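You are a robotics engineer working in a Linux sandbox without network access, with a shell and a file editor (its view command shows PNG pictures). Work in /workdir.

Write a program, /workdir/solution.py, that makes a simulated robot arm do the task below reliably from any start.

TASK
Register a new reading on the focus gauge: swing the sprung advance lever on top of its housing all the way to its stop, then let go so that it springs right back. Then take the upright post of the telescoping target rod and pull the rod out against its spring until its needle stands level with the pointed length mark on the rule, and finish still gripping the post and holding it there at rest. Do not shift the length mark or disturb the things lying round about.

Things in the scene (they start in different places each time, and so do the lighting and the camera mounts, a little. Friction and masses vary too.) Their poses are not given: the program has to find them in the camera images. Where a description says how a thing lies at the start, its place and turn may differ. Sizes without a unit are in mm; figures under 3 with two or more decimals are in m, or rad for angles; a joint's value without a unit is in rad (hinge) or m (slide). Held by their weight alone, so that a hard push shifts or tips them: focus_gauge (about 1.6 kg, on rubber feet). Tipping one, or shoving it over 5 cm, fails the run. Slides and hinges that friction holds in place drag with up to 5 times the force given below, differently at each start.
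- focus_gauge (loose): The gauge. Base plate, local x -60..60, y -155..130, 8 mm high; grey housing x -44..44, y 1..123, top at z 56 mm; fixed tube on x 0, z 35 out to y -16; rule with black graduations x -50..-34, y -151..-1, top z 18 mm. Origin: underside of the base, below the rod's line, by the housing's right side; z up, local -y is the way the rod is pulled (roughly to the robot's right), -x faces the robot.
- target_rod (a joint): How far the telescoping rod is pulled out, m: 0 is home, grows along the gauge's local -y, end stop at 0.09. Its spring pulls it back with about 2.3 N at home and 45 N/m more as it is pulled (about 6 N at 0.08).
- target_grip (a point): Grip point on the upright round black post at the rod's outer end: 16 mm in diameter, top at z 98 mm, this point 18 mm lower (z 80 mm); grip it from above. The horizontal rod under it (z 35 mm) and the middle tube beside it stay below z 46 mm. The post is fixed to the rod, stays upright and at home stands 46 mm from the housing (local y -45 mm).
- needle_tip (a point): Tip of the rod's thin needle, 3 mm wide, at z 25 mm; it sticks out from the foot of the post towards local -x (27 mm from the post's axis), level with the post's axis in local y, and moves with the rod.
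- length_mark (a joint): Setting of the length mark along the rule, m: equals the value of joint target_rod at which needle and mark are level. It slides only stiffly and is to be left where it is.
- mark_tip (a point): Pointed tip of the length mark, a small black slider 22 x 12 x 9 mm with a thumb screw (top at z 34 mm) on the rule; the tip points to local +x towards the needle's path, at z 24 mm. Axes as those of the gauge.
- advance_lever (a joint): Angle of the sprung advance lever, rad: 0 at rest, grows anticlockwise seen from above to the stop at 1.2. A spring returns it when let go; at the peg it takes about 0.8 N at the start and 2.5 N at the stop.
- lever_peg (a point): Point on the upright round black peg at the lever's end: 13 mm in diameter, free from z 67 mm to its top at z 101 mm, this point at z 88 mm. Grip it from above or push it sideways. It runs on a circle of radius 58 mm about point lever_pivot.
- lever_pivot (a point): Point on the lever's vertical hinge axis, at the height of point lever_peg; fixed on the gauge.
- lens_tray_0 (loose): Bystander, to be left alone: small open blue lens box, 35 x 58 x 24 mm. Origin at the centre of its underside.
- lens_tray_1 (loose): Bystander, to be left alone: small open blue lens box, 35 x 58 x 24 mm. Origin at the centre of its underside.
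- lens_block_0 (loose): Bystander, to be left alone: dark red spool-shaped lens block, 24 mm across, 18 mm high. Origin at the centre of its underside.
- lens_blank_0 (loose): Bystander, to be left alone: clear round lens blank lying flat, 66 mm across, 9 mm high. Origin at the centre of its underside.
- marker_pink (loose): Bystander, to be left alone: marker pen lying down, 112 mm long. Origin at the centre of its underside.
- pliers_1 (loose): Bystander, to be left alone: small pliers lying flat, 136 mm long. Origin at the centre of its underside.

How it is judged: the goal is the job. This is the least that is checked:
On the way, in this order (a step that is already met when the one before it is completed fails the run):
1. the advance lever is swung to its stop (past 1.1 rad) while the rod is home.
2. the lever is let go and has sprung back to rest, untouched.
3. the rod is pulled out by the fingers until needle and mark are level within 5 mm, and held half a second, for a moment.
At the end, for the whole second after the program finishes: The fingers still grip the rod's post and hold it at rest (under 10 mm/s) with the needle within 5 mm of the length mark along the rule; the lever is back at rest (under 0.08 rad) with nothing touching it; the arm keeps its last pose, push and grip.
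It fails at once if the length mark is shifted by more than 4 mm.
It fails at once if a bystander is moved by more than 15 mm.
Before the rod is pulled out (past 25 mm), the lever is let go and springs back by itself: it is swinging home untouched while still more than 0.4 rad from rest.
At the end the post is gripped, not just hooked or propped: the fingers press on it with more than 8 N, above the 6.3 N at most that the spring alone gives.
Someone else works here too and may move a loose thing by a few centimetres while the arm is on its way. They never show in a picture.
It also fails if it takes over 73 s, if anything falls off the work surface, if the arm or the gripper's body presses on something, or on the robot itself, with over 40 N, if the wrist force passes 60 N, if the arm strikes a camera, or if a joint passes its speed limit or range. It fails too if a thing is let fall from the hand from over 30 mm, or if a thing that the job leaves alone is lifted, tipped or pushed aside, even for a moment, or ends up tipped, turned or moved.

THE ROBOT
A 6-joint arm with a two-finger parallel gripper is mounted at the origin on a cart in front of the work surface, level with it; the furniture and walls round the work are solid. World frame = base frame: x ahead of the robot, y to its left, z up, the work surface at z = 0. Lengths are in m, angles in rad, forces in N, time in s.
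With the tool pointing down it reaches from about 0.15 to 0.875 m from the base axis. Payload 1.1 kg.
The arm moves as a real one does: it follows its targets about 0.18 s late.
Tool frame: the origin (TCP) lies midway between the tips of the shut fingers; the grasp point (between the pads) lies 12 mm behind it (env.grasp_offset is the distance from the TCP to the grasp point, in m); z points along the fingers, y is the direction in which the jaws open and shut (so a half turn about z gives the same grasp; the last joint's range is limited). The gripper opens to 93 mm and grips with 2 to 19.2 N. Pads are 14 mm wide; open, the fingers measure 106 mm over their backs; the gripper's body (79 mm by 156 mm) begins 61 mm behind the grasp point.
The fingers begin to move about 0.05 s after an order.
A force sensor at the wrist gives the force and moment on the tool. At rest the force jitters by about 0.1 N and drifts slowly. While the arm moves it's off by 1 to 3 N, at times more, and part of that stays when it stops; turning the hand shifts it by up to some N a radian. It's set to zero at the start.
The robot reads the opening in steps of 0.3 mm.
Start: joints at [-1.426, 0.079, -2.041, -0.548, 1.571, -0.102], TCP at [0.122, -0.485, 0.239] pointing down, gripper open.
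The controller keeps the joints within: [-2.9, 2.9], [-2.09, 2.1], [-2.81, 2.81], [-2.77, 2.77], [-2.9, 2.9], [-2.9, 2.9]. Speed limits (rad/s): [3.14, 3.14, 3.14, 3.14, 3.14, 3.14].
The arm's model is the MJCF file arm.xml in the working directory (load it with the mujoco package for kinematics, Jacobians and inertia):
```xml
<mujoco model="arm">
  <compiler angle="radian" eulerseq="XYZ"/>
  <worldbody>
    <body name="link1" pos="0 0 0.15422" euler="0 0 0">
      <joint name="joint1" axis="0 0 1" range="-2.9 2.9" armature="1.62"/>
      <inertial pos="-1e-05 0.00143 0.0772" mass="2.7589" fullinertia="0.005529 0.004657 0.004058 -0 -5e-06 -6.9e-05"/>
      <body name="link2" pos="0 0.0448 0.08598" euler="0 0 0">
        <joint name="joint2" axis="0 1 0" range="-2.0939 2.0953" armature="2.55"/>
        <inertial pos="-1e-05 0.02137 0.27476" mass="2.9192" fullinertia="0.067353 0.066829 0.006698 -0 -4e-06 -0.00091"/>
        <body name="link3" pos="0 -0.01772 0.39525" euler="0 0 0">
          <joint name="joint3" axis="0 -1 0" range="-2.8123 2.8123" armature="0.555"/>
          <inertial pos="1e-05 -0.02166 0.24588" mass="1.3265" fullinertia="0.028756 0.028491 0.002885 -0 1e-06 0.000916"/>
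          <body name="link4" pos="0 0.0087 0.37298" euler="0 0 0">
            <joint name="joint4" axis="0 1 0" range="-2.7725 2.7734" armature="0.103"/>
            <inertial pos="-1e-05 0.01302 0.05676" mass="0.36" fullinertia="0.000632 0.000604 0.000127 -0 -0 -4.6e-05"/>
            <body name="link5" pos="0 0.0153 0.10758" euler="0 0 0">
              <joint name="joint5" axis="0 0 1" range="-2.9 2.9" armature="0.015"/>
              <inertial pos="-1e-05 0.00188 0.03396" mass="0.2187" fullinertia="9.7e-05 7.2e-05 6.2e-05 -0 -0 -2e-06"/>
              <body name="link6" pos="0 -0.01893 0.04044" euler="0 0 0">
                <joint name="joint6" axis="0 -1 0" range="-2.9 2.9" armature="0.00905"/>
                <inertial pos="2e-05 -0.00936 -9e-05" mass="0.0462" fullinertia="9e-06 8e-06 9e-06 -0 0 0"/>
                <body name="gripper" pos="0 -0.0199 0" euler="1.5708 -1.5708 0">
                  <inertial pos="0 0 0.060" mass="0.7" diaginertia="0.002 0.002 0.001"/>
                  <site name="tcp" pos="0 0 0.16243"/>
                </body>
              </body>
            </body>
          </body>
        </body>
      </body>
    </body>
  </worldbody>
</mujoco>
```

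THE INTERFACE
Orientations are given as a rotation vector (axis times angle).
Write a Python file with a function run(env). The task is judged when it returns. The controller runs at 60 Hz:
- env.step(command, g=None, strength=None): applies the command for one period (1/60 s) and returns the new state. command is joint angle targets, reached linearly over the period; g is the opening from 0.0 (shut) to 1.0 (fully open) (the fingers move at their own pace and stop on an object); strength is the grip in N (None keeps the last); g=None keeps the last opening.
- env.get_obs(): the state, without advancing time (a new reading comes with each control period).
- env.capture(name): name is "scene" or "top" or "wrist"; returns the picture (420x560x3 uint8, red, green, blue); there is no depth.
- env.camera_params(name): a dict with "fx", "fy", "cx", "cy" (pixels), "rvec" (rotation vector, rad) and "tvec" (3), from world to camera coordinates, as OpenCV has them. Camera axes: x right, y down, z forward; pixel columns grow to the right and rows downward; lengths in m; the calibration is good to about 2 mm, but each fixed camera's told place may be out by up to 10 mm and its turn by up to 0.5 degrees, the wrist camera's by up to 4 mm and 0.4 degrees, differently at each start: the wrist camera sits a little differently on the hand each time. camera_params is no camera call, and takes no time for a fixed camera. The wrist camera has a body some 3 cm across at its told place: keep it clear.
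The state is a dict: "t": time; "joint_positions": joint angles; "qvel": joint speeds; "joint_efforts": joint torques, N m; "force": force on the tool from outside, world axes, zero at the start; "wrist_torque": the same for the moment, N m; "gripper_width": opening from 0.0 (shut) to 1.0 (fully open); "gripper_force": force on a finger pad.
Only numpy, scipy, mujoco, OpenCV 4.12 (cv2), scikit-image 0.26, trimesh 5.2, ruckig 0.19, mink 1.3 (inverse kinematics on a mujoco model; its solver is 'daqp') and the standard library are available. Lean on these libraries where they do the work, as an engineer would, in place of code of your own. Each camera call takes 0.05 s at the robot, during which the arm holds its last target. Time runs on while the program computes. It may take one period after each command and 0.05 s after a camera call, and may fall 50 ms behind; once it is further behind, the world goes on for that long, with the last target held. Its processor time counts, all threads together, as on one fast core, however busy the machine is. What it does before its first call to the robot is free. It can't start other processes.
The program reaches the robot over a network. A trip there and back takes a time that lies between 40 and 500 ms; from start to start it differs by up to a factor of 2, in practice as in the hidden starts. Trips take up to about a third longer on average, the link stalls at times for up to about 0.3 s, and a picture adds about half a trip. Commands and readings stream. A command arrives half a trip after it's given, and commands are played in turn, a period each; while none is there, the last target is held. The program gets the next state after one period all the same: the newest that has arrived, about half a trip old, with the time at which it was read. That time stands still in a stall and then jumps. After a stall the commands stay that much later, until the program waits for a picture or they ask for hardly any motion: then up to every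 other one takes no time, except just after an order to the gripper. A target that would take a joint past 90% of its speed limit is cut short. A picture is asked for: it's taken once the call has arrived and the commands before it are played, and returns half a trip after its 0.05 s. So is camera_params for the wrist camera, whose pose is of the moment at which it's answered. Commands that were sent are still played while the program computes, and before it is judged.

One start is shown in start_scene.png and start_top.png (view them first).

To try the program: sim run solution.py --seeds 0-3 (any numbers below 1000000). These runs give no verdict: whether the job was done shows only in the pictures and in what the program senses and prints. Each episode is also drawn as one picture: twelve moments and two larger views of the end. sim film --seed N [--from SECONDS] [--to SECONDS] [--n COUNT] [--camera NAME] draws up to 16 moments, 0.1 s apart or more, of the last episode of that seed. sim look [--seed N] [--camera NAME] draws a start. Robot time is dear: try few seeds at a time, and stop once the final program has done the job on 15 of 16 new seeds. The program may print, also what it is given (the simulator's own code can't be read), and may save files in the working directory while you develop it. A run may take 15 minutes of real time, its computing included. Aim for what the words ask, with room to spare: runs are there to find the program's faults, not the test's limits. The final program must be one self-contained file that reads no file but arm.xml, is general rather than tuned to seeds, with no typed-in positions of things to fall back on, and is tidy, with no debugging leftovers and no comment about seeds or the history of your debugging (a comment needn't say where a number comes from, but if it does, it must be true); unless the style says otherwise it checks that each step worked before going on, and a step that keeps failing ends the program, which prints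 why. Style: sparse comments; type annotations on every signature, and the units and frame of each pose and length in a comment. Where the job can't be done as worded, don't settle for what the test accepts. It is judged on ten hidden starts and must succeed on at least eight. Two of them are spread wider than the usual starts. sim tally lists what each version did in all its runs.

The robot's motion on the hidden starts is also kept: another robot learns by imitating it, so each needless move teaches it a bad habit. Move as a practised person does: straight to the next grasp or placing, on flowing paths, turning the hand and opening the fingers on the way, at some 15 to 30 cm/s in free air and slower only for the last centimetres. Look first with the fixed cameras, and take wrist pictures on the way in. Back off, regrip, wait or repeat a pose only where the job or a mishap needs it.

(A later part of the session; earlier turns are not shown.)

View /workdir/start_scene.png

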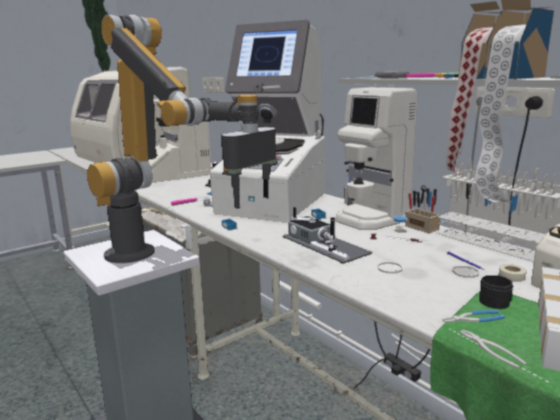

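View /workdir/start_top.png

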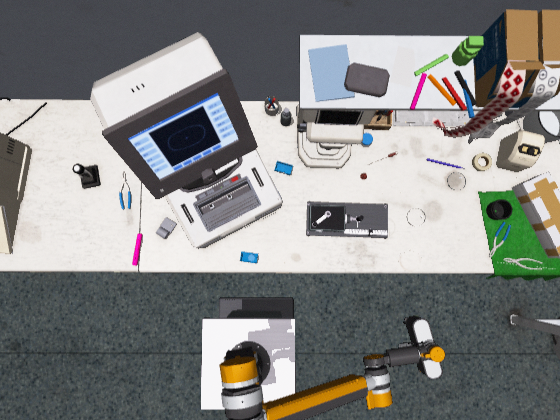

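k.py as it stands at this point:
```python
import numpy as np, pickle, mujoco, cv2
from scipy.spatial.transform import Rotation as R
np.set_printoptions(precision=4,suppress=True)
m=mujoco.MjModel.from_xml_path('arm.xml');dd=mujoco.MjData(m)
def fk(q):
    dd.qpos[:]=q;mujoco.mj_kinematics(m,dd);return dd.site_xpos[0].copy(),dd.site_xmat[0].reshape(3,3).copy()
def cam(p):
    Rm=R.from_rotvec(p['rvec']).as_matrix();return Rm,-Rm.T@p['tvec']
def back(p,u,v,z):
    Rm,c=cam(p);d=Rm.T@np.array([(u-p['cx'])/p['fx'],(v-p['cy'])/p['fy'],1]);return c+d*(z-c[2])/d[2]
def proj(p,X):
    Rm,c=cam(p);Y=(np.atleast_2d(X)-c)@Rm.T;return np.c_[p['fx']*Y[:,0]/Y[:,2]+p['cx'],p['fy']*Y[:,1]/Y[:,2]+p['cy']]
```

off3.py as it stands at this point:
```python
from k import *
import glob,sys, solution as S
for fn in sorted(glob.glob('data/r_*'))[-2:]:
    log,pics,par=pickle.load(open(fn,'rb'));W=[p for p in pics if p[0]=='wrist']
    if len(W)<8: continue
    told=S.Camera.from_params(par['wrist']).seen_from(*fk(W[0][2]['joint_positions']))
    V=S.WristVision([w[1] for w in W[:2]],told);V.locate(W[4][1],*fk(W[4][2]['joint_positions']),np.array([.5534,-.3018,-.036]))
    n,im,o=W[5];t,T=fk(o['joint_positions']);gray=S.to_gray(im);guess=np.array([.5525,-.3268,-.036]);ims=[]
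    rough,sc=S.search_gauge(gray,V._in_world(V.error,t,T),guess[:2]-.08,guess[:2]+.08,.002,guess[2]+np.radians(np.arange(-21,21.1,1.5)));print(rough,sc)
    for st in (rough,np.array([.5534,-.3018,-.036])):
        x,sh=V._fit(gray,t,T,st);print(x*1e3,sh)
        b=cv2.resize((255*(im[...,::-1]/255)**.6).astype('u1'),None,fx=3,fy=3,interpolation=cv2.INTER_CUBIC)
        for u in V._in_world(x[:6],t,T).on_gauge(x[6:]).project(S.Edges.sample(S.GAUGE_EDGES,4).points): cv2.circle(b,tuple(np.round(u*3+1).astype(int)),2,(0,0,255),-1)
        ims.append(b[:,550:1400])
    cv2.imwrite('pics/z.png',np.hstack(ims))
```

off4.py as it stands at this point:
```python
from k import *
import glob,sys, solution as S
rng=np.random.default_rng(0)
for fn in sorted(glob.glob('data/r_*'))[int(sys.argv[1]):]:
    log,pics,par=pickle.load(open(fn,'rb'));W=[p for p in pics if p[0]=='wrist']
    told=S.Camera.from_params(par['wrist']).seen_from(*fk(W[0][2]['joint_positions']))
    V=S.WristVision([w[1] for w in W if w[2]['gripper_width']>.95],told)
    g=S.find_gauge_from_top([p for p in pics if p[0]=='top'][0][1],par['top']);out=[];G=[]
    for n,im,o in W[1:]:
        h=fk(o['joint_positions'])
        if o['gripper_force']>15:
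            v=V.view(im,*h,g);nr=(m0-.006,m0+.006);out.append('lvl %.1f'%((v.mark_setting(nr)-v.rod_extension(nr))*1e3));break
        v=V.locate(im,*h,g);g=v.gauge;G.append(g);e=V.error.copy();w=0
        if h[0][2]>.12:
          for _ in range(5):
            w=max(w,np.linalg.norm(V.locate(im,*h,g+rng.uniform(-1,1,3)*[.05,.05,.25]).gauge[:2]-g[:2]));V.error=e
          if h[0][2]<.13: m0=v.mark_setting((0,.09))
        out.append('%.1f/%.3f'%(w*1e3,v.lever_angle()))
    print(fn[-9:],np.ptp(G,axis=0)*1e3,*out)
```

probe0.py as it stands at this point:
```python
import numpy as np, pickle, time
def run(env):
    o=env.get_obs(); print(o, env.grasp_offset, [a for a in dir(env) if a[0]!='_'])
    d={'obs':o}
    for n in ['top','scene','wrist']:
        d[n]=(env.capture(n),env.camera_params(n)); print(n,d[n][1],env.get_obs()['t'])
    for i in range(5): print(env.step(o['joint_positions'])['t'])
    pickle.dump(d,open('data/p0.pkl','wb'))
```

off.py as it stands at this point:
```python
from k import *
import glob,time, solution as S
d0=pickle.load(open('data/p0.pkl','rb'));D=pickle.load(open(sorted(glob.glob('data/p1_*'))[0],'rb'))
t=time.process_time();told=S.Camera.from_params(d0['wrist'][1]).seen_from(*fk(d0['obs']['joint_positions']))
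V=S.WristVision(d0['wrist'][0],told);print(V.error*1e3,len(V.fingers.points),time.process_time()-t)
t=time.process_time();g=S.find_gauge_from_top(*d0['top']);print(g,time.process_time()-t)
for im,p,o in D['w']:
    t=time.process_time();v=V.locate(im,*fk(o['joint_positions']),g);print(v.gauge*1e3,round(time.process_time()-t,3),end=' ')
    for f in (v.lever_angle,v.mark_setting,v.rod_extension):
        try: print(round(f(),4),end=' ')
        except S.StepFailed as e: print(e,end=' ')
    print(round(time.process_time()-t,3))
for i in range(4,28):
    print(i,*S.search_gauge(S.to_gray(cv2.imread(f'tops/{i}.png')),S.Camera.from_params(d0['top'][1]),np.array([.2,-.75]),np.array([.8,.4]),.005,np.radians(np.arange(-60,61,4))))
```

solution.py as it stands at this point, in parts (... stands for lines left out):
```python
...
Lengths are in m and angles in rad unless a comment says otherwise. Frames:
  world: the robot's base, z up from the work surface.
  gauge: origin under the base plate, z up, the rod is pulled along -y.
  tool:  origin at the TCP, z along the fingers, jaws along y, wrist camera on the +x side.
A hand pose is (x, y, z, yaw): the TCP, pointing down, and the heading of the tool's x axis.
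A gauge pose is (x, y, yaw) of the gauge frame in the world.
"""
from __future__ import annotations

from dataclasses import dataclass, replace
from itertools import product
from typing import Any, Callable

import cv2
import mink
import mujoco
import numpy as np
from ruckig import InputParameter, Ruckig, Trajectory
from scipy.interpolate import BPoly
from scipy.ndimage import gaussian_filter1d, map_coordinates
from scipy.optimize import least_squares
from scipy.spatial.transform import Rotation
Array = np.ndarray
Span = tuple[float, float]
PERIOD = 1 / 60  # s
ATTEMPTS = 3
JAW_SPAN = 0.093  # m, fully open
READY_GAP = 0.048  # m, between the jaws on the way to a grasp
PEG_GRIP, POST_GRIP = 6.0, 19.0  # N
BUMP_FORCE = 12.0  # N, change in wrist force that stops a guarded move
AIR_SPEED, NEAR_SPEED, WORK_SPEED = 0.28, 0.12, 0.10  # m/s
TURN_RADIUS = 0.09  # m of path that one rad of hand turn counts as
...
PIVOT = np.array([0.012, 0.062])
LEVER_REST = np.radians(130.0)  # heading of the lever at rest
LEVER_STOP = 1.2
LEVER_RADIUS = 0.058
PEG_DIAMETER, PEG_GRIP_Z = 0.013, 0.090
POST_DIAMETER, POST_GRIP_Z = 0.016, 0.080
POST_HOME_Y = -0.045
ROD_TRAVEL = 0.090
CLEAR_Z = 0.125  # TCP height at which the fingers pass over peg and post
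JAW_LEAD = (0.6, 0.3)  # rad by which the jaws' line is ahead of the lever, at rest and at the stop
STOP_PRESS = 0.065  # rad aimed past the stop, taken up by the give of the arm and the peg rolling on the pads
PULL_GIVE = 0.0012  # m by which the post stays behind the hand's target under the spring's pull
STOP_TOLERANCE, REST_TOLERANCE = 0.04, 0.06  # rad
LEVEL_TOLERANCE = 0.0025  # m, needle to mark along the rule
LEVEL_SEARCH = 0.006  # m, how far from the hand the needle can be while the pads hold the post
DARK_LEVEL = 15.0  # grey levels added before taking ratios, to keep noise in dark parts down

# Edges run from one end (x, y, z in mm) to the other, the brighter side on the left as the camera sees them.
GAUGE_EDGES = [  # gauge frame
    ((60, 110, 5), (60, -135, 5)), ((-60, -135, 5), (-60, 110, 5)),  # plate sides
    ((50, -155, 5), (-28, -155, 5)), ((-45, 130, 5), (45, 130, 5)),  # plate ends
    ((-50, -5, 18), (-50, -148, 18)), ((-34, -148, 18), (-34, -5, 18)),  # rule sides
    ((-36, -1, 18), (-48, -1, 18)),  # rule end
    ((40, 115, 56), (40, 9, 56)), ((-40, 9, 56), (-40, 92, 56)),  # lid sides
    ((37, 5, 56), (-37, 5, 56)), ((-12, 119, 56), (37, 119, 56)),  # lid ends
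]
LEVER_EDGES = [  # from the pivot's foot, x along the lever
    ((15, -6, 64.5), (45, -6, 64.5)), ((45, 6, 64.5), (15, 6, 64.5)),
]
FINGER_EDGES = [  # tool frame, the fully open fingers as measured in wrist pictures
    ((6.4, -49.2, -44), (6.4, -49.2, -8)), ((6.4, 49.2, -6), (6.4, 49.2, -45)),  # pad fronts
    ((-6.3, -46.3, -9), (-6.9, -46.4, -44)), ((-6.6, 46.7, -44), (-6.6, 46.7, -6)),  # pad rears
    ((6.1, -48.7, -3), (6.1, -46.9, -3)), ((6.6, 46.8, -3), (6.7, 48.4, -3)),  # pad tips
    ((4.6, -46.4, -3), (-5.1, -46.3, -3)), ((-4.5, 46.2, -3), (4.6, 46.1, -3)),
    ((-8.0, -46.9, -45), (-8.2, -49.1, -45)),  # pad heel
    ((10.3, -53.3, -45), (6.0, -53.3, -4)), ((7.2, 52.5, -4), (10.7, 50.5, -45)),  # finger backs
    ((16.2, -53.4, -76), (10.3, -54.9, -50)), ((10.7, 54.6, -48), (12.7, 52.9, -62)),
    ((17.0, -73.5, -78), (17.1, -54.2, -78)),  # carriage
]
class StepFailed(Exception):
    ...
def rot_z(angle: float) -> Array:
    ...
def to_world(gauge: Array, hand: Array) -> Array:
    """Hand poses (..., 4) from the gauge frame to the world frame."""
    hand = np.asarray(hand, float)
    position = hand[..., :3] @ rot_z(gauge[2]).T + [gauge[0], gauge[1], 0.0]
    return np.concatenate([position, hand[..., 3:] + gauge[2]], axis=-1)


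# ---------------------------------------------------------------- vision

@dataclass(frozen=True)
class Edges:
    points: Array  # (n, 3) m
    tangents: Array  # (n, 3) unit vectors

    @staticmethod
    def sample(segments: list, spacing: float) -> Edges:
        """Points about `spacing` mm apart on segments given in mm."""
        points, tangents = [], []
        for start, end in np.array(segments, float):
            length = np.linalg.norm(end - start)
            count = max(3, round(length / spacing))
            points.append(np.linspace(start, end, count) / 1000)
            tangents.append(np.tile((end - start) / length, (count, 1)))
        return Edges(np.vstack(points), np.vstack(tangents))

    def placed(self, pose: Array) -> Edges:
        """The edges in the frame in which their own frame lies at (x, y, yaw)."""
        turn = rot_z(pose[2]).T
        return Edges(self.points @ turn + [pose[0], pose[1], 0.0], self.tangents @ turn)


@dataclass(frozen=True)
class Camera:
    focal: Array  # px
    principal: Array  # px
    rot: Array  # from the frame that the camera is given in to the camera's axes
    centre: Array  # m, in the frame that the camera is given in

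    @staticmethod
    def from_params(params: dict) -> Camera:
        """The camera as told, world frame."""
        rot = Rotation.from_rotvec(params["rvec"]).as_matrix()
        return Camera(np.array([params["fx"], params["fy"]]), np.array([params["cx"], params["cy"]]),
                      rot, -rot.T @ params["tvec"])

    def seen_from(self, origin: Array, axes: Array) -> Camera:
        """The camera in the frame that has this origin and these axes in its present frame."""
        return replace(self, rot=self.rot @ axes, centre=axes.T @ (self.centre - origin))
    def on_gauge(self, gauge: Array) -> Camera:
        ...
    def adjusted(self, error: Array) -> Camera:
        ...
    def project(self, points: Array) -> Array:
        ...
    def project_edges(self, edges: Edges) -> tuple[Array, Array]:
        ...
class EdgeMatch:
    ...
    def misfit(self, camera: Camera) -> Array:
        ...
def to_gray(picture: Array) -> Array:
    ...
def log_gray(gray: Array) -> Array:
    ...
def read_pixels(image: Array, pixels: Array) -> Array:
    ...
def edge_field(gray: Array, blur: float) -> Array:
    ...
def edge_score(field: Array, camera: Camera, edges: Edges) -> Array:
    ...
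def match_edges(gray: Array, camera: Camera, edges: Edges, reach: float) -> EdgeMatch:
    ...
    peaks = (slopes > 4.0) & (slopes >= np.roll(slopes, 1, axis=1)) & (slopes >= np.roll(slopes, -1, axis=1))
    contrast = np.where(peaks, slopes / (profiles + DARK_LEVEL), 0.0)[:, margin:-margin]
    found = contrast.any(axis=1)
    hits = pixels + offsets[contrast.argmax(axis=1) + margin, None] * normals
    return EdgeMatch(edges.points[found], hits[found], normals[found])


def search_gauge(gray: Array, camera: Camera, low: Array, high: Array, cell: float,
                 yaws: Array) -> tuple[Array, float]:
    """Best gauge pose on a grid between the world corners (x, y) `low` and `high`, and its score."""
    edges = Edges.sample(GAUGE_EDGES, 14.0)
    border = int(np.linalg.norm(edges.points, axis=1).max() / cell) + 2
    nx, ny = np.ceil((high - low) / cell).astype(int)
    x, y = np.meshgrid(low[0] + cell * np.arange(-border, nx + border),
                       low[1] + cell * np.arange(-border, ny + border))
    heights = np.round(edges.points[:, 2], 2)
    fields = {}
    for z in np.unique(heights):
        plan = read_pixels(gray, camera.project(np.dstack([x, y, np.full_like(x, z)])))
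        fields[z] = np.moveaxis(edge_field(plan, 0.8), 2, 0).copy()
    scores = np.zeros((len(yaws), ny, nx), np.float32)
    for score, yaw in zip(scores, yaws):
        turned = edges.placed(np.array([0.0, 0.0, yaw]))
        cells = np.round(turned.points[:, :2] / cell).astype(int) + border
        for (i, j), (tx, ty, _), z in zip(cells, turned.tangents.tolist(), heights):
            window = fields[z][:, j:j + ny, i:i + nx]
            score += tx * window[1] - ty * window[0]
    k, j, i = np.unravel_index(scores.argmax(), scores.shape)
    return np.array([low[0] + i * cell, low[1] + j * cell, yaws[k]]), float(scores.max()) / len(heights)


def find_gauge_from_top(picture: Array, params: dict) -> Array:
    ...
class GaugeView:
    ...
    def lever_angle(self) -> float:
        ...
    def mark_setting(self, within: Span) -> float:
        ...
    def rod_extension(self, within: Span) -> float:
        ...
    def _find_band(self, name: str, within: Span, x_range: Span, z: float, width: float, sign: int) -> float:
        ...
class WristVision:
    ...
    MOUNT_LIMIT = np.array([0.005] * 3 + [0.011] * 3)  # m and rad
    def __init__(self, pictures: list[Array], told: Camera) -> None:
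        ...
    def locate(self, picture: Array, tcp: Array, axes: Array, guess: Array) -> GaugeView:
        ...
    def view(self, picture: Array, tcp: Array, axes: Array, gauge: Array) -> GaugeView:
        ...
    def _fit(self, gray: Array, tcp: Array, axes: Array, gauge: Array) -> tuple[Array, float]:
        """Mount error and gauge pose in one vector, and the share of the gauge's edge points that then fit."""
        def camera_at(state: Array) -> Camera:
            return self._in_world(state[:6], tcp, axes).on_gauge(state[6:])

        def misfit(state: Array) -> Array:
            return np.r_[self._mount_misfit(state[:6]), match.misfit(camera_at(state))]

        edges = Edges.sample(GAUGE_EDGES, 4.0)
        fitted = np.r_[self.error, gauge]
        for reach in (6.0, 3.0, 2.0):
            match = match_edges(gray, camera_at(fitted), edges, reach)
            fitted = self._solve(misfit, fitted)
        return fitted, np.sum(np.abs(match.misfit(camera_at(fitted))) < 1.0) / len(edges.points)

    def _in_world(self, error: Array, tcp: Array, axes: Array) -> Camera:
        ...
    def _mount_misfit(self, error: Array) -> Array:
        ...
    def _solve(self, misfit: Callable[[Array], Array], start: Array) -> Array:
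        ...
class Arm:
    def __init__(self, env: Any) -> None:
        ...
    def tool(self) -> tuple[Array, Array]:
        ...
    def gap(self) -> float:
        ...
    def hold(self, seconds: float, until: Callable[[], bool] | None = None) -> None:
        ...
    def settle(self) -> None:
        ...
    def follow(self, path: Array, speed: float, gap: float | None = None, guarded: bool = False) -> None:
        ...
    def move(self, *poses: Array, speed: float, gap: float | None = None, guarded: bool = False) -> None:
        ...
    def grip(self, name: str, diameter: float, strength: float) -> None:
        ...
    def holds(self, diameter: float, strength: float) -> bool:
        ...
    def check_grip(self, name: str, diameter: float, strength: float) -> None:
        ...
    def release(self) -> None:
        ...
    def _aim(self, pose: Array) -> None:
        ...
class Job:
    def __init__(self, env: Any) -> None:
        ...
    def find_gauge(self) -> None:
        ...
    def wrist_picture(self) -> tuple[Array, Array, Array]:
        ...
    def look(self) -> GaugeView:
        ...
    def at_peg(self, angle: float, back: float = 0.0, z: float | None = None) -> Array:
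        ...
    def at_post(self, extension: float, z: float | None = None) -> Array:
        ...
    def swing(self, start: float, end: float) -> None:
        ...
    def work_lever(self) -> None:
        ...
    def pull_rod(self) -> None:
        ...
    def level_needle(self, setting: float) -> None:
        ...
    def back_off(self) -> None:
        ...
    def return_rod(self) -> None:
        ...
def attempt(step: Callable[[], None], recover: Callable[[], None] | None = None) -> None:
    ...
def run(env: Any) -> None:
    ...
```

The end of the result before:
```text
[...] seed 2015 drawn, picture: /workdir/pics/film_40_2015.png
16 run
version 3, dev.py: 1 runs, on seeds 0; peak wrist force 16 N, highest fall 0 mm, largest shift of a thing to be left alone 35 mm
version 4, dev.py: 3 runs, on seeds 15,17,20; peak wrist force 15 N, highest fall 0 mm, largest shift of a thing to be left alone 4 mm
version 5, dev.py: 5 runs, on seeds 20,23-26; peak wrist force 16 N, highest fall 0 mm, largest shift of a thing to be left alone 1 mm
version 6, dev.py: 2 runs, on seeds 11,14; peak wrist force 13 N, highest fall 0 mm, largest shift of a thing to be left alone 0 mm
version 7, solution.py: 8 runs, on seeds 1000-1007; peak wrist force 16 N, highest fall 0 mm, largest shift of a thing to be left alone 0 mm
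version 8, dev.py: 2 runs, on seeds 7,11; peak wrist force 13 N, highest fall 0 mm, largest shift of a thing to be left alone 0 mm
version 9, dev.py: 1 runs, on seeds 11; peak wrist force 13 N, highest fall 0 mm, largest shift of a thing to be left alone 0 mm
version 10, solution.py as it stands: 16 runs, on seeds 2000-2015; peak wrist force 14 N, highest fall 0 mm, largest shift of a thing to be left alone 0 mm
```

```bash
cd /workdir; sim film --seed 2006 --from 2.5 --to 11.5 --n 16 --camera wrist
```

View /workdir/pics/part_2_2006.png

```text
picture: /workdir/pics/part_2_2006.png
```

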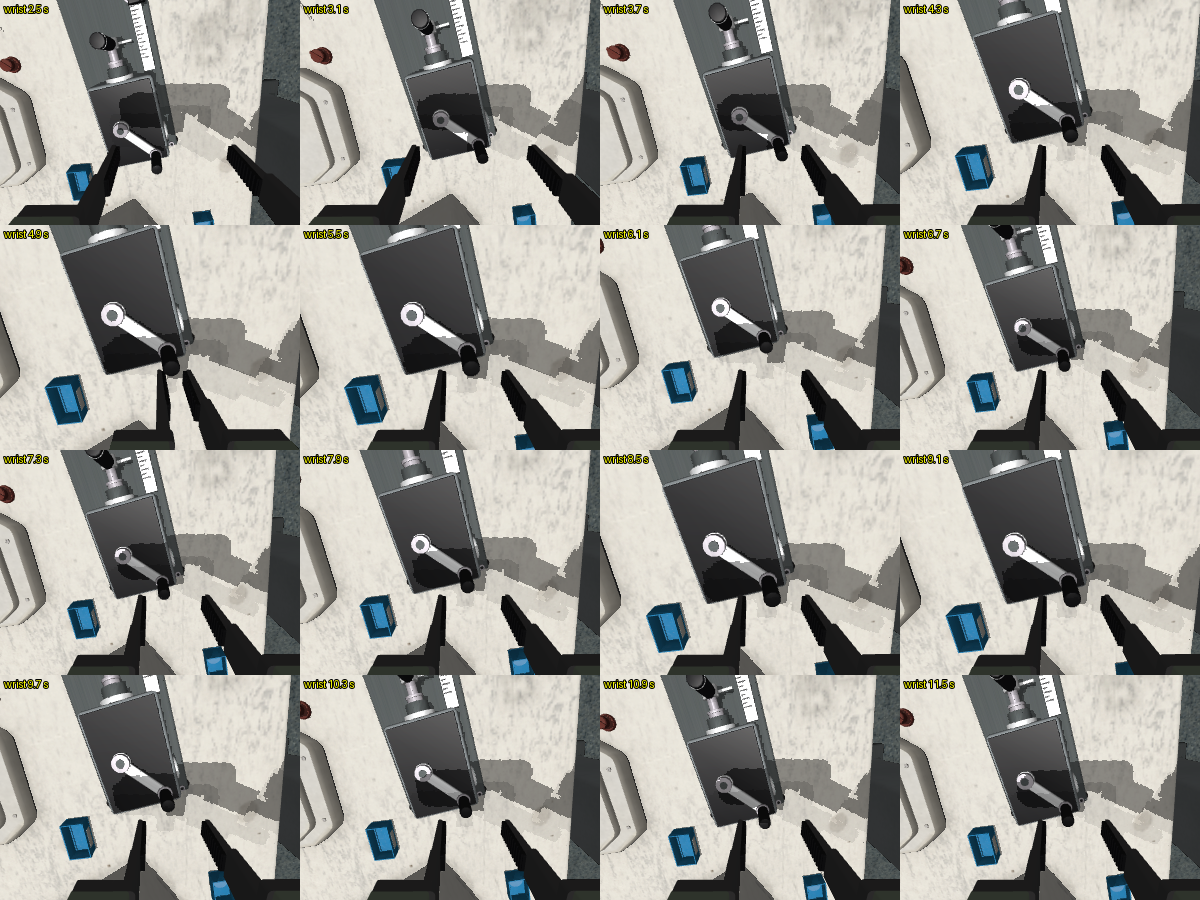

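```bash
cd /workdir; sim run dev.py --seeds 2006; cat > off3.py <<'E'
from k import *
import glob,sys, solution as S
fn=sorted(glob.glob('data/r_*'))[-1]
log,pics,par=pickle.load(open(fn,'rb'));W=[p for p in pics if p[0]=='wrist']
told=S.Camera.from_params(par['wrist']).seen_from(*fk(W[0][2]['joint_positions']))
V=S.WristVision([w[1] for w in W[:2]],told);guess=S.find_gauge_from_top(pics[1][1],par['top']);print(guess,V.error)
n,im,o=W[1];t,T=fk(o['joint_positions']);gray=S.to_gray(im);ims=[]
rough,sc=S.search_gauge(gray,V._in_world(V.error,t,T),guess[:2]-.08,guess[:2]+.08,.002,guess[2]+np.radians(np.arange(-21,21.1,1.5)));print(rough,sc)
true=V.locate(W[-2][1],*fk(W[-2][2]['joint_positions']),guess).gauge
for st in (rough,true):
    x,sh=V._fit(gray,t,T,st);print(x*1e3,sh,S.search_gauge(gray,V._in_world(V.error,t,T),st[:2]-.004,st[:2]+.004,.002,st[2]+np.radians(np.arange(-2,2.1,.5))))
    b=cv2.resize((255*(im[...,::-1]/255)**.6).astype('u1'),None,fx=3,fy=3,interpolation=cv2.INTER_CUBIC)
    for u in V._in_world(x[:6],t,T).on_gauge(x[6:]).project(S.Edges.sample(S.GAUGE_EDGES,4).points): cv2.circle(b,tuple(np.round(u*3+1).astype(int)),2,(0,0,255),-1)
    ims.append(b[:,350:1300])
cv2.imwrite('pics/z.png',np.hstack(ims))
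E
python off3.py
```

View /workdir/pics/z.png

```text
seed 2006: ran (17.55 s, 0.5 s of it while the program computed)
  peaks (forces smoothed over 0.04 s; joint_speed as a share of its limit): {'wrist_N': 13.14, 'joint_speed': 0.44}
  printed:
       find_gauge [ 540.  -335.   139.6] t=0.39
       look ([520.4, -315.8, 130.2], [0.4, 1.1, 0.1, -3.3, -6.1, 3.0], 133) t=3.32
    Trying work_lever again: the fingers do not hold the lever's peg (gap 5.7 mm, 0.0 N).
       look ([522.7, -334.6, 132.6], [0.1, 0.7, 0.2, -4.5, -8.0, 4.1], 133) t=7.19
       look ([522.6, -334.4, 132.7], [0.2, 1.0, 0.2, -3.9, -6.4, 3.8], 133) t=10.77
       lever_angle 1.215 t=10.77
       look ([522.7, -334.9, 128.4], [0.3, 1.4, -0.1, -4.8, -4.5, 1.6], 133) t=12.72
       lever_angle 0.005 t=12.72
       mark_setting 0.0464 t=12.72
       mark_setting 0.0463 t=15.69
       rod_extension 0.0465 t=15.69
    The needle is 0.2 mm from the mark, set to 46.4 mm.
    Done.
seed 2006 drawn, picture: /workdir/pics/film_41_2006.png
1 run
[ 0.54   -0.335   0.1396] [ 0.0003  0.001  -0.     -0.0039 -0.0068  0.0024]
[ 0.52   -0.313   0.1396] 0.3763079947613655
[   0.3628    1.0367    0.0873   -3.2931   -6.3047    3.1273  520.4158
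 -315.776   130.3744] 0.6170886075949367 (array([ 0.52  , -0.313 ,  0.1309]), 0.38671643683250917)
[   0.2135    1.0534    0.0724   -4.5689   -6.2017    3.1128  522.8413
 -334.5955  130.9287] 0.6708860759493671 (array([ 0.5227, -0.3348,  0.1287]), 0.3887251184341755)
```

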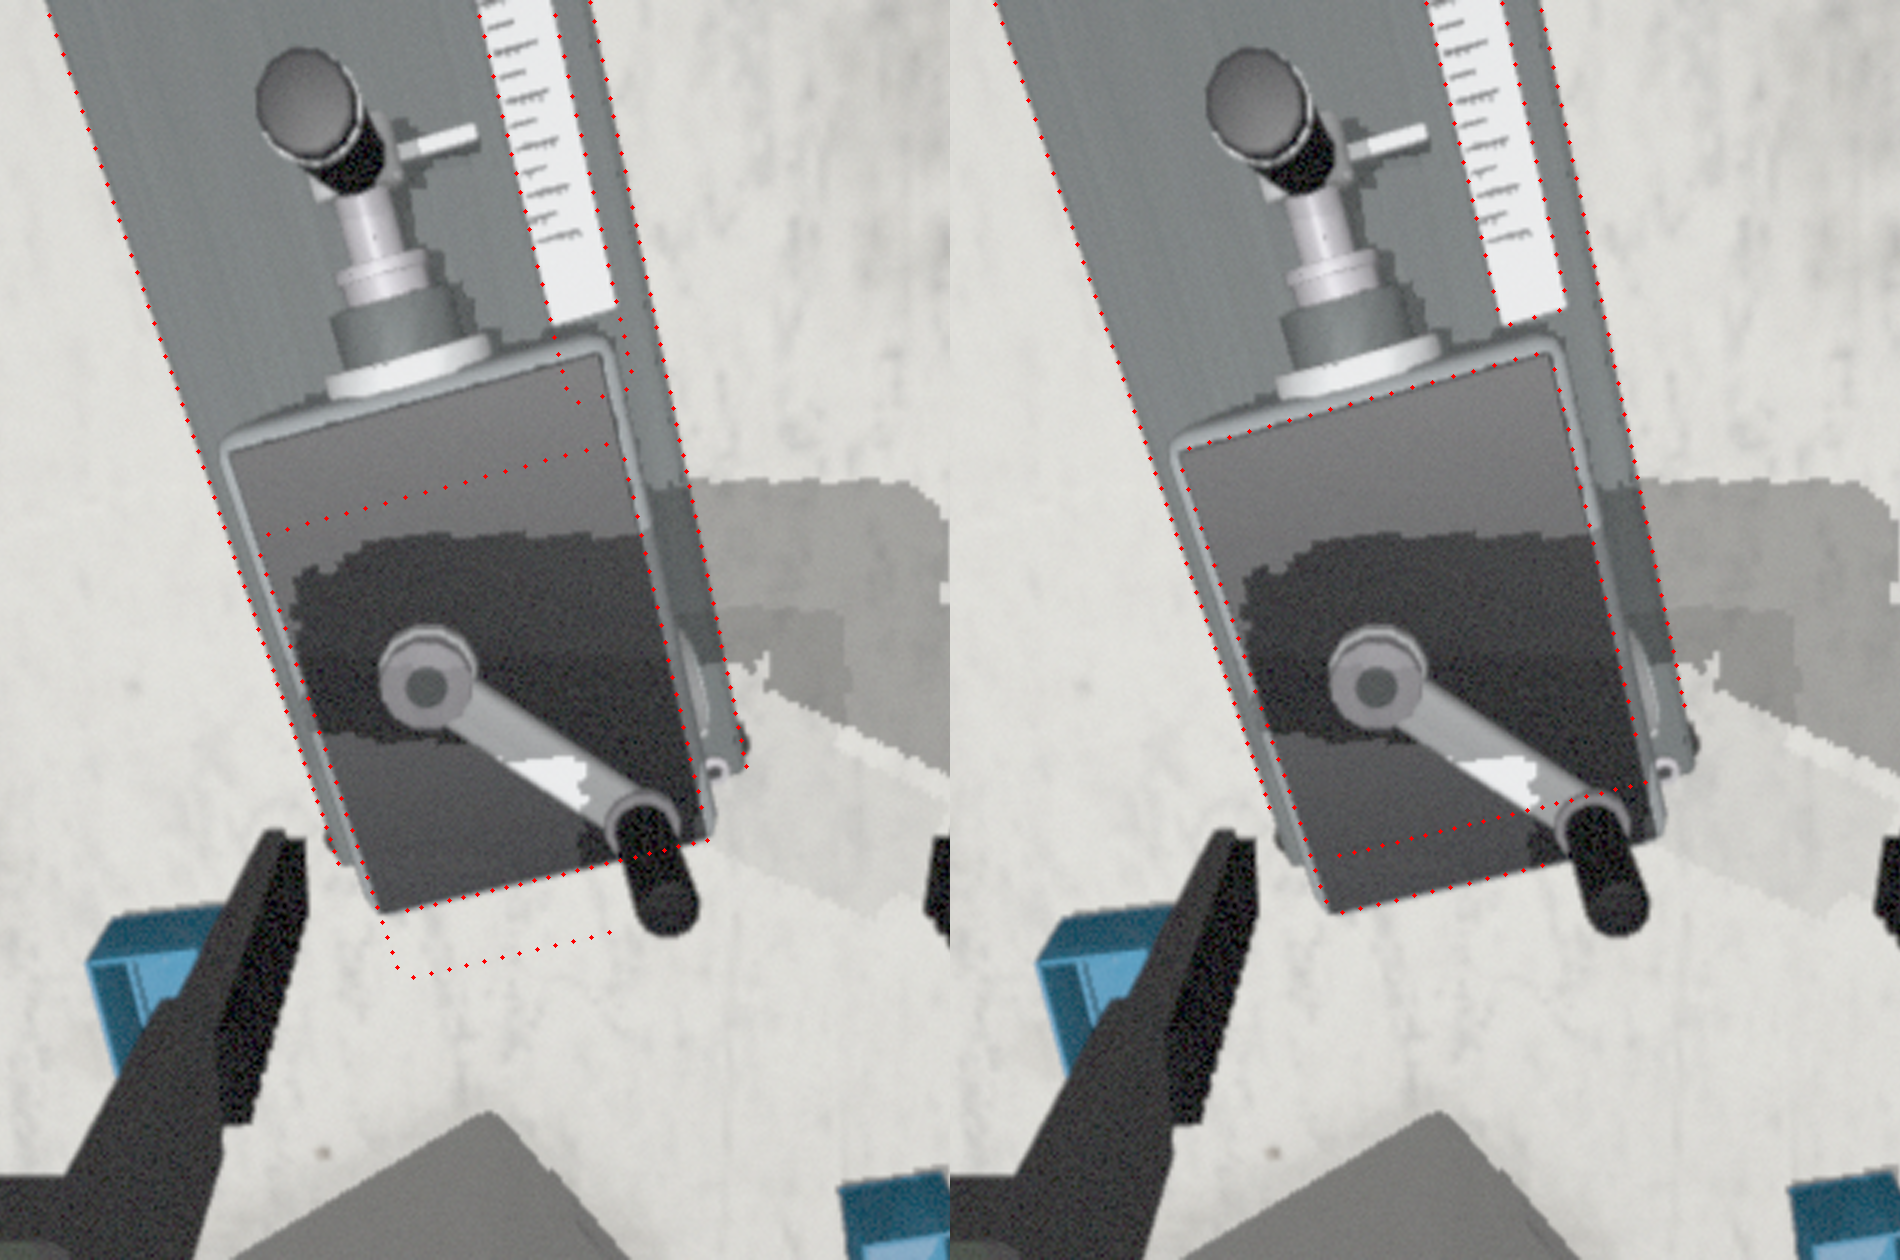

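```bash
cd /workdir; cp solution.py v10.py; python - <<'E'
s=open('solution.py').read()
def rep(a,b):
    global s
    assert s.count(a)==1,a
    s=s.replace(a,b)
i=s.index("GAUGE_EDGES = [");j=s.index("LEVER_EDGES = [")
s=s[:i]+'''SIDE_EDGES = [  # gauge frame
    ((60, 110, 5), (60, -135, 5)), ((-60, -135, 5), (-60, 110, 5)),  # plate
    ((-50, -5, 18), (-50, -148, 18)), ((-34, -148, 18), (-34, -5, 18)),  # rule
    ((40, 115, 56), (40, 9, 56)), ((-40, 9, 56), (-40, 92, 56)),  # lid
]
END_EDGES = [  # gauge frame
    ((50, -155, 5), (-28, -155, 5)),  # plate
    ((-36, -1, 18), (-48, -1, 18)),  # rule
    ((37, 5, 56), (-37, 5, 56)), ((-12, 119, 56), (37, 119, 56)),  # lid
]
'''+s[j:]
rep('''    def placed(self''','''    @staticmethod
    def join(*parts: Edges) -> Edges:
        return Edges(np.vstack([part.points for part in parts]), np.vstack([part.tangents for part in parts]))

    def placed(self''')
rep("    edges = Edges.sample(GAUGE_EDGES, 14.0)\n","""    lever = Edges.sample(LEVER_EDGES, 4.0).placed(np.array([*PIVOT, LEVER_REST]))
    edges = Edges.join(Edges.sample(SIDE_EDGES, 16.0), Edges.sample(END_EDGES, 7.0), lever)
""")
rep("heights = np.round(edges.points[:, 2], 2)","heights = np.round(edges.points[:, 2], 3)")
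rep("Edges.sample(GAUGE_EDGES, 4.0)","Edges.sample(SIDE_EDGES + END_EDGES, 4.0)")
open('solution.py','w').write(s)
E
cat > off5.py <<'E'
from k import *
import glob,sys,importlib,inspect
M={}
for name in ('v10','solution'):
    S=importlib.import_module(name);src=inspect.getsource(S.search_gauge).replace('def search_gauge','def sg').replace('    k, j, i =','    return scores/len(heights)\n    k, j, i =');exec('from __future__ import annotations\n'+src,S.__dict__);M[name]=S
def margin(S,gray,c,low,high,cell,yaws,g,r):
    sc=S.sg(gray,c,low,high,cell,yaws).max(0);y,x=np.mgrid[:sc.shape[0],:sc.shape[1]]*cell;d=np.hypot(x+low[0]-g[0],y+low[1]-g[1]);return sc[d<r].max(),sc[d>=r].max()
for fn in sorted(glob.glob('data/r_*')):
    log,pics,par=pickle.load(open(fn,'rb'));W=[p for p in pics if p[0]=='wrist']
    told=S.Camera.from_params(par['wrist']).seen_from(*fk(W[0][2]['joint_positions']))
    V=S.WristVision([w[1] for w in W if w[2]['gripper_width']>.95],told)
    g=S.find_gauge_from_top(pics[1][1],par['top']);out=[]
    for n,im,o in W[1:4]:
        h=fk(o['joint_positions']);g=V.locate(im,*h,g).gauge
        out.append(' '.join('%.2f/%.2f'%margin(s,S.to_gray(im),V._in_world(V.error,*h),g[:2]-.0793,g[:2]+.08,.002,g[2]+.012+np.radians(np.arange(-21,21.1,1.5)),g,.006) for s in M.values()))
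    print(fn[-9:],' | '.join(out),g)
d0=pickle.load(open('data/p0.pkl','rb'));c=S.Camera.from_params(d0['top'][1])
for i in range(4,28):
    a=(S.to_gray(cv2.imread(f'tops/{i}.png')),c,np.array([.2,-.75]),np.array([.8,.4]),.005,np.radians(np.arange(-60,61,4)));g,_=M['v10'].search_gauge(*a)
    print('%.2f/%.2f'%margin(S,*a,g,.03),end='  ')
E
OMP_NUM_THREADS=1 python off5.py
```

```text
66175.pkl 0.44/0.40 0.51/0.31 | 0.34/0.32 0.37/0.24 | 0.48/0.40 0.56/0.36 [ 0.5    -0.3462 -0.0424]
67361.pkl 0.40/0.35 0.48/0.32 | 0.33/0.30 0.38/0.23 | 0.49/0.42 0.58/0.39 [ 0.4533 -0.2185  0.0704]
67379.pkl 0.39/0.37 0.46/0.30 | 0.35/0.32 0.35/0.24 | 0.46/0.40 0.56/0.38 [ 0.4368 -0.2963 -0.0241]
67449.pkl 0.43/0.37 0.50/0.29 | 0.34/0.30 0.37/0.24 | 0.36/0.31 0.47/0.26 [ 0.4763 -0.3514  0.2219]
69186.pkl 0.43/0.38 0.54/0.31 | 0.32/0.28 0.37/0.24 | 0.40/0.35 0.53/0.33 [ 0.4776 -0.3539  0.2131]
69207.pkl 0.41/0.38 0.51/0.34 | 0.32/0.28 0.37/0.23 | 0.47/0.40 0.58/0.40 [ 0.5236 -0.2995  0.1344]
69213.pkl 0.42/0.39 0.54/0.35 | 0.36/0.33 0.37/0.26 | 0.50/0.43 0.59/0.40 [ 0.434  -0.3562  0.0083]
69231.pkl 0.39/0.34 0.50/0.33 | 0.35/0.31 0.35/0.25 | 0.48/0.44 0.59/0.39 [ 0.5532 -0.2889  0.2062]
69468.pkl 0.41/0.35 0.51/0.33 | 0.40/0.35 0.41/0.28 | 0.46/0.39 0.55/0.38 [ 0.4321 -0.3974  0.3062]
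70870.pkl 0.51/0.40 0.60/0.34 | 0.43/0.38 0.50/0.30 | 0.35/0.33 0.36/0.26 [ 0.4696 -0.2326  0.3857]
70874.pkl 0.51/0.40 0.65/0.38 | 0.45/0.37 0.51/0.33 | 0.34/0.28 0.37/0.24 [ 0.5533 -0.3014 -0.0339]
74107.pkl 0.46/0.41 0.54/0.36 | 0.35/0.33 0.39/0.27 | 0.48/0.42 0.62/0.41 [ 0.5534 -0.3019 -0.0373]
74142.pkl 0.44/0.39 0.52/0.35 | 0.35/0.35 0.37/0.28 | 0.49/0.43 0.58/0.40 [ 0.5392 -0.3289  0.0631]
74596.pkl 0.46/0.41 0.54/0.36 | 0.35/0.31 0.40/0.27 | 0.48/0.41 0.62/0.42 [ 0.5535 -0.3018 -0.0366]
77264.pkl 0.38/0.36 0.49/0.33 | 0.37/0.35 0.46/0.29 | 0.35/0.34 0.34/0.29 [ 0.5227 -0.3344  0.1327]
0.62/0.28  0.55/0.28  0.53/0.25  0.61/0.28  0.58/0.27  0.57/0.29  0.56/0.26  0.66/0.30  0.56/0.27  0.52/0.27  0.62/0.28  0.44/0.23  0.61/0.28  0.60/0.27  0.63/0.27  0.61/0.29  0.54/0.29  0.54/0.27  0.59/0.29  0.64/0.30  0.58/0.30  0.58/0.27  0.53/0.25  0.59/0.29
```

```bash
cd /workdir; OMP_NUM_THREADS=1 python off4.py -6; sim run solution.py --seeds 2006 | grep -v 'printed:'; sim run solution.py --seeds 3000-3015 | grep -v 'printed:' | tee last.txt; sim tally | tail -2
```

```text
70870.pkl [0.4644 0.7223 5.5621] 0.0/0.025 0.0/0.020 0.0/1.220 0.0/0.015 0.0/0.020 lvl 0.2
70874.pkl [0.2437 0.684  5.3377] 0.0/0.000 0.0/0.005 0.0/1.205 0.0/0.000 0.0/-0.005 0.0/0.000 lvl 1.0
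74107.pkl [0.1158 0.4298 4.2389] 0.0/0.000 0.0/1.195 0.0/0.000 lvl 1.2
74142.pkl [0.2436 0.3659 1.8784] 0.0/0.005 0.0/1.195 0.0/0.005 lvl -0.3
74596.pkl [0.1293 0.3337 3.9525] 0.0/0.000 0.0/1.210 0.0/0.000 lvl 1.1
77264.pkl [0.1817 0.401  4.1872] 0.0/0.005 0.0/0.005 0.0/1.215 0.0/0.000 lvl -0.2
seed 2006: ran (13.99 s, 0.64 s of it while the program computed)
  peaks (forces smoothed over 0.04 s; joint_speed as a share of its limit): {'wrist_N': 14.23, 'joint_speed': 0.44}
    The needle is 0.0 mm from the mark, set to 46.3 mm.
    Done.
seed 2006 drawn, picture: /workdir/pics/film_42_2006.png
1 run
seed 3000: ran (13.22 s, 0.34 s of it while the program computed)
  peaks (forces smoothed over 0.04 s; joint_speed as a share of its limit): {'wrist_N': 11.35, 'joint_speed': 0.44}
    The needle is 0.5 mm from the mark, set to 45.5 mm.
    Done.
seed 3001: ran (13.27 s, 0.42 s of it while the program computed)
  peaks (forces smoothed over 0.04 s; joint_speed as a share of its limit): {'wrist_N': 13.21, 'joint_speed': 0.45}
    The needle is 0.5 mm from the mark, set to 37.0 mm.
    Done.
seed 3002: ran (13.44 s, 0.47 s of it while the program computed)
  peaks (forces smoothed over 0.04 s; joint_speed as a share of its limit): {'wrist_N': 13.17, 'joint_speed': 0.44}
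    The needle is 0.6 mm from the mark, set to 40.7 mm.
    Done.
seed 3003: ran (14.23 s, 0.44 s of it while the program computed)
  peaks (forces smoothed over 0.04 s; joint_speed as a share of its limit): {'wrist_N': 13.24, 'joint_speed': 0.45}
    The needle is 0.3 mm from the mark, set to 40.5 mm.
    Done.
seed 3004: ran (14.02 s, 0.67 s of it while the program computed)
  peaks (forces smoothed over 0.04 s; joint_speed as a share of its limit): {'wrist_N': 12.52, 'joint_speed': 0.45}
    The needle is 0.5 mm from the mark, set to 38.6 mm.
    Done.
seed 3005: ran (13.96 s, 0.44 s of it while the program computed)
  peaks (forces smoothed over 0.04 s; joint_speed as a share of its limit): {'wrist_N': 12.01, 'joint_speed': 0.45}
    The needle is 1.3 mm from the mark, set to 68.1 mm.
    Done.
seed 3006: ran (13.82 s, 0.45 s of it while the program computed)
  peaks (forces smoothed over 0.04 s; joint_speed as a share of its limit): {'wrist_N': 12.19, 'joint_speed': 0.43}
    The needle is 0.9 mm from the mark, set to 39.3 mm.
    Done.
seed 3007: ran (14.13 s, 0.51 s of it while the program computed)
  peaks (forces smoothed over 0.04 s; joint_speed as a share of its limit): {'wrist_N': 12.75, 'joint_speed': 0.44}
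    The needle is 0.6 mm from the mark, set to 49.7 mm.
    Done.
seed 3008: ran (13.37 s, 0.47 s of it while the program computed)
  peaks (forces smoothed over 0.04 s; joint_speed as a share of its limit): {'wrist_N': 12.11, 'joint_speed': 0.46}
    The needle is 0.2 mm from the mark, set to 36.7 mm.
    Done.
seed 3009: ran (13.97 s, 0.45 s of it while the program computed)
  peaks (forces smoothed over 0.04 s; joint_speed as a share of its limit): {'wrist_N': 14.3, 'joint_speed': 0.43}
    The needle is 0.0 mm from the mark, set to 45.9 mm.
    Done.
seed 3010: ran (14.2 s, 0.57 s of it while the program computed)
  peaks (forces smoothed over 0.04 s; joint_speed as a share of its limit): {'wrist_N': 13.01, 'joint_speed': 0.45}
    The needle is 0.3 mm from the mark, set to 44.9 mm.
    Done.
seed 3011: ran (13.77 s, 0.5 s of it while the program computed)
  peaks (forces smoothed over 0.04 s; joint_speed as a share of its limit): {'wrist_N': 12.82, 'joint_speed': 0.43}
    The needle is 0.1 mm from the mark, set to 54.1 mm.
    Done.
seed 3012: ran (14.12 s, 0.58 s of it while the program computed)
  peaks (forces smoothed over 0.04 s; joint_speed as a share of its limit): {'wrist_N': 12.02, 'joint_speed': 0.44}
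    The needle is 0.2 mm from the mark, set to 64.4 mm.
    Done.
seed 3013: ran (13.8 s, 0.42 s of it while the program computed)
  peaks (forces smoothed over 0.04 s; joint_speed as a share of its limit): {'wrist_N': 13.68, 'joint_speed': 0.43}
    The needle is 0.6 mm from the mark, set to 62.0 mm.
    Done.
seed 3014: ran (14.32 s, 0.58 s of it while the program computed)
  peaks (forces smoothed over 0.04 s; joint_speed as a share of its limit): {'wrist_N': 11.77, 'joint_speed': 0.45}
    The needle is 0.5 mm from the mark, set to 42.3 mm.
    Done.
seed 3015: ran (13.88 s, 0.45 s of it while the program computed)
  peaks (forces smoothed over 0.04 s; joint_speed as a share of its limit): {'wrist_N': 13.91, 'joint_speed': 0.44}
    The needle is 0.2 mm from the mark, set to 58.7 mm.
    Done.
seed 3000 drawn, picture: /workdir/pics/film_58_3000.png
seed 3001 drawn, picture: /workdir/pics/film_58_3001.png
seed 3002 drawn, picture: /workdir/pics/film_58_3002.png
seed 3003 drawn, picture: /workdir/pics/film_58_3003.png
seed 3004 drawn, picture: /workdir/pics/film_58_3004.png
seed 3005 drawn, picture: /workdir/pics/film_58_3005.png
seed 3006 drawn, picture: /workdir/pics/film_58_3006.png
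seed 3007 drawn, picture: /workdir/pics/film_58_3007.png
seed 3008 drawn, picture: /workdir/pics/film_58_3008.png
seed 3009 drawn, picture: /workdir/pics/film_58_3009.png
seed 3010 drawn, picture: /workdir/pics/film_58_3010.png
seed 3011 drawn, picture: /workdir/pics/film_58_3011.png
seed 3012 drawn, picture: /workdir/pics/film_58_3012.png
seed 3013 drawn, picture: /workdir/pics/film_58_3013.png
seed 3014 drawn, picture: /workdir/pics/film_58_3014.png
seed 3015 drawn, picture: /workdir/pics/film_58_3015.png
16 run
version 10, solution.py: 16 runs, on seeds 2000-2015; peak wrist force 14 N, highest fall 0 mm, largest shift of a thing to be left alone 0 mm
version 11, solution.py as it stands: 17 runs, on seeds 2006,3000-3015; peak wrist force 14 N, highest fall 0 mm, largest shift of a thing to be left alone 0 mm
```

```bash
cd /workdir; python - <<'E'
import cv2,numpy as np
im=[cv2.imread(f'pics/film_58_{s}.png') for s in range(3000,3016)]
c=[cv2.resize((255*(i[675+150:675+370,270:510]/255)**.7).astype('u1'),None,fx=1.7,fy=1.7,interpolation=cv2.INTER_CUBIC) for i in im]
cv2.imwrite('pics/z.png',np.vstack([np.hstack(c[i:i+4]) for i in range(0,16,4)]))
E
awk 'length>120' solution.py; grep -n -i 'seed\|debug\|pickle\|GAUGE_EDGES' solution.py; mkdir -p dev; mv probe*.py base.py ba*.py fing.py off*.py show.py wrap.py inj.py dev.py v10.py k.py last.txt data tops dev/; ls
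```

View /workdir/pics/z.png

```text
arm.xml
dev
pics
solution.py
start_scene.png
start_top.png
mv: cannot stat 'base.py': No such file or directory
```

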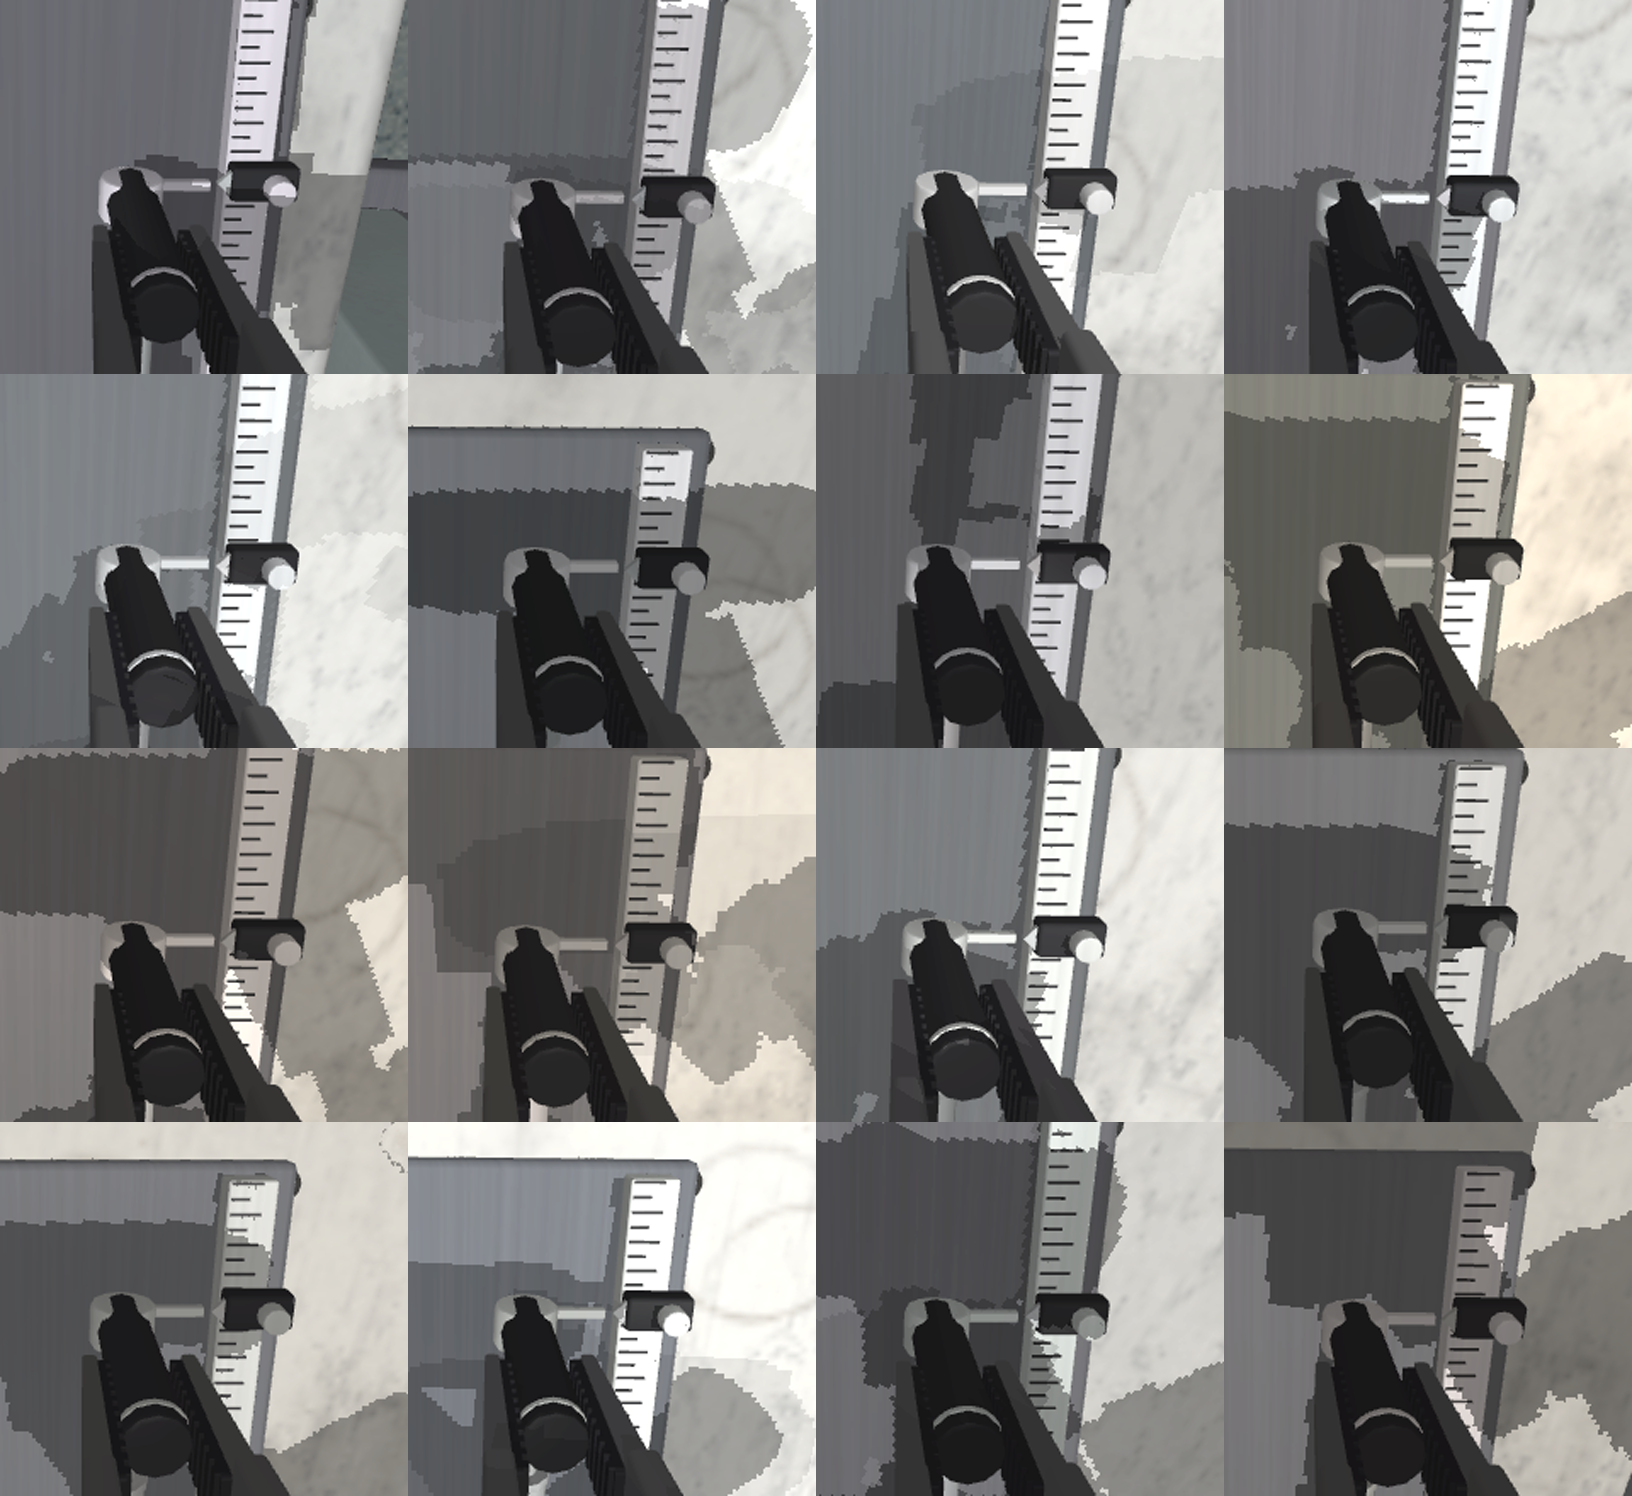

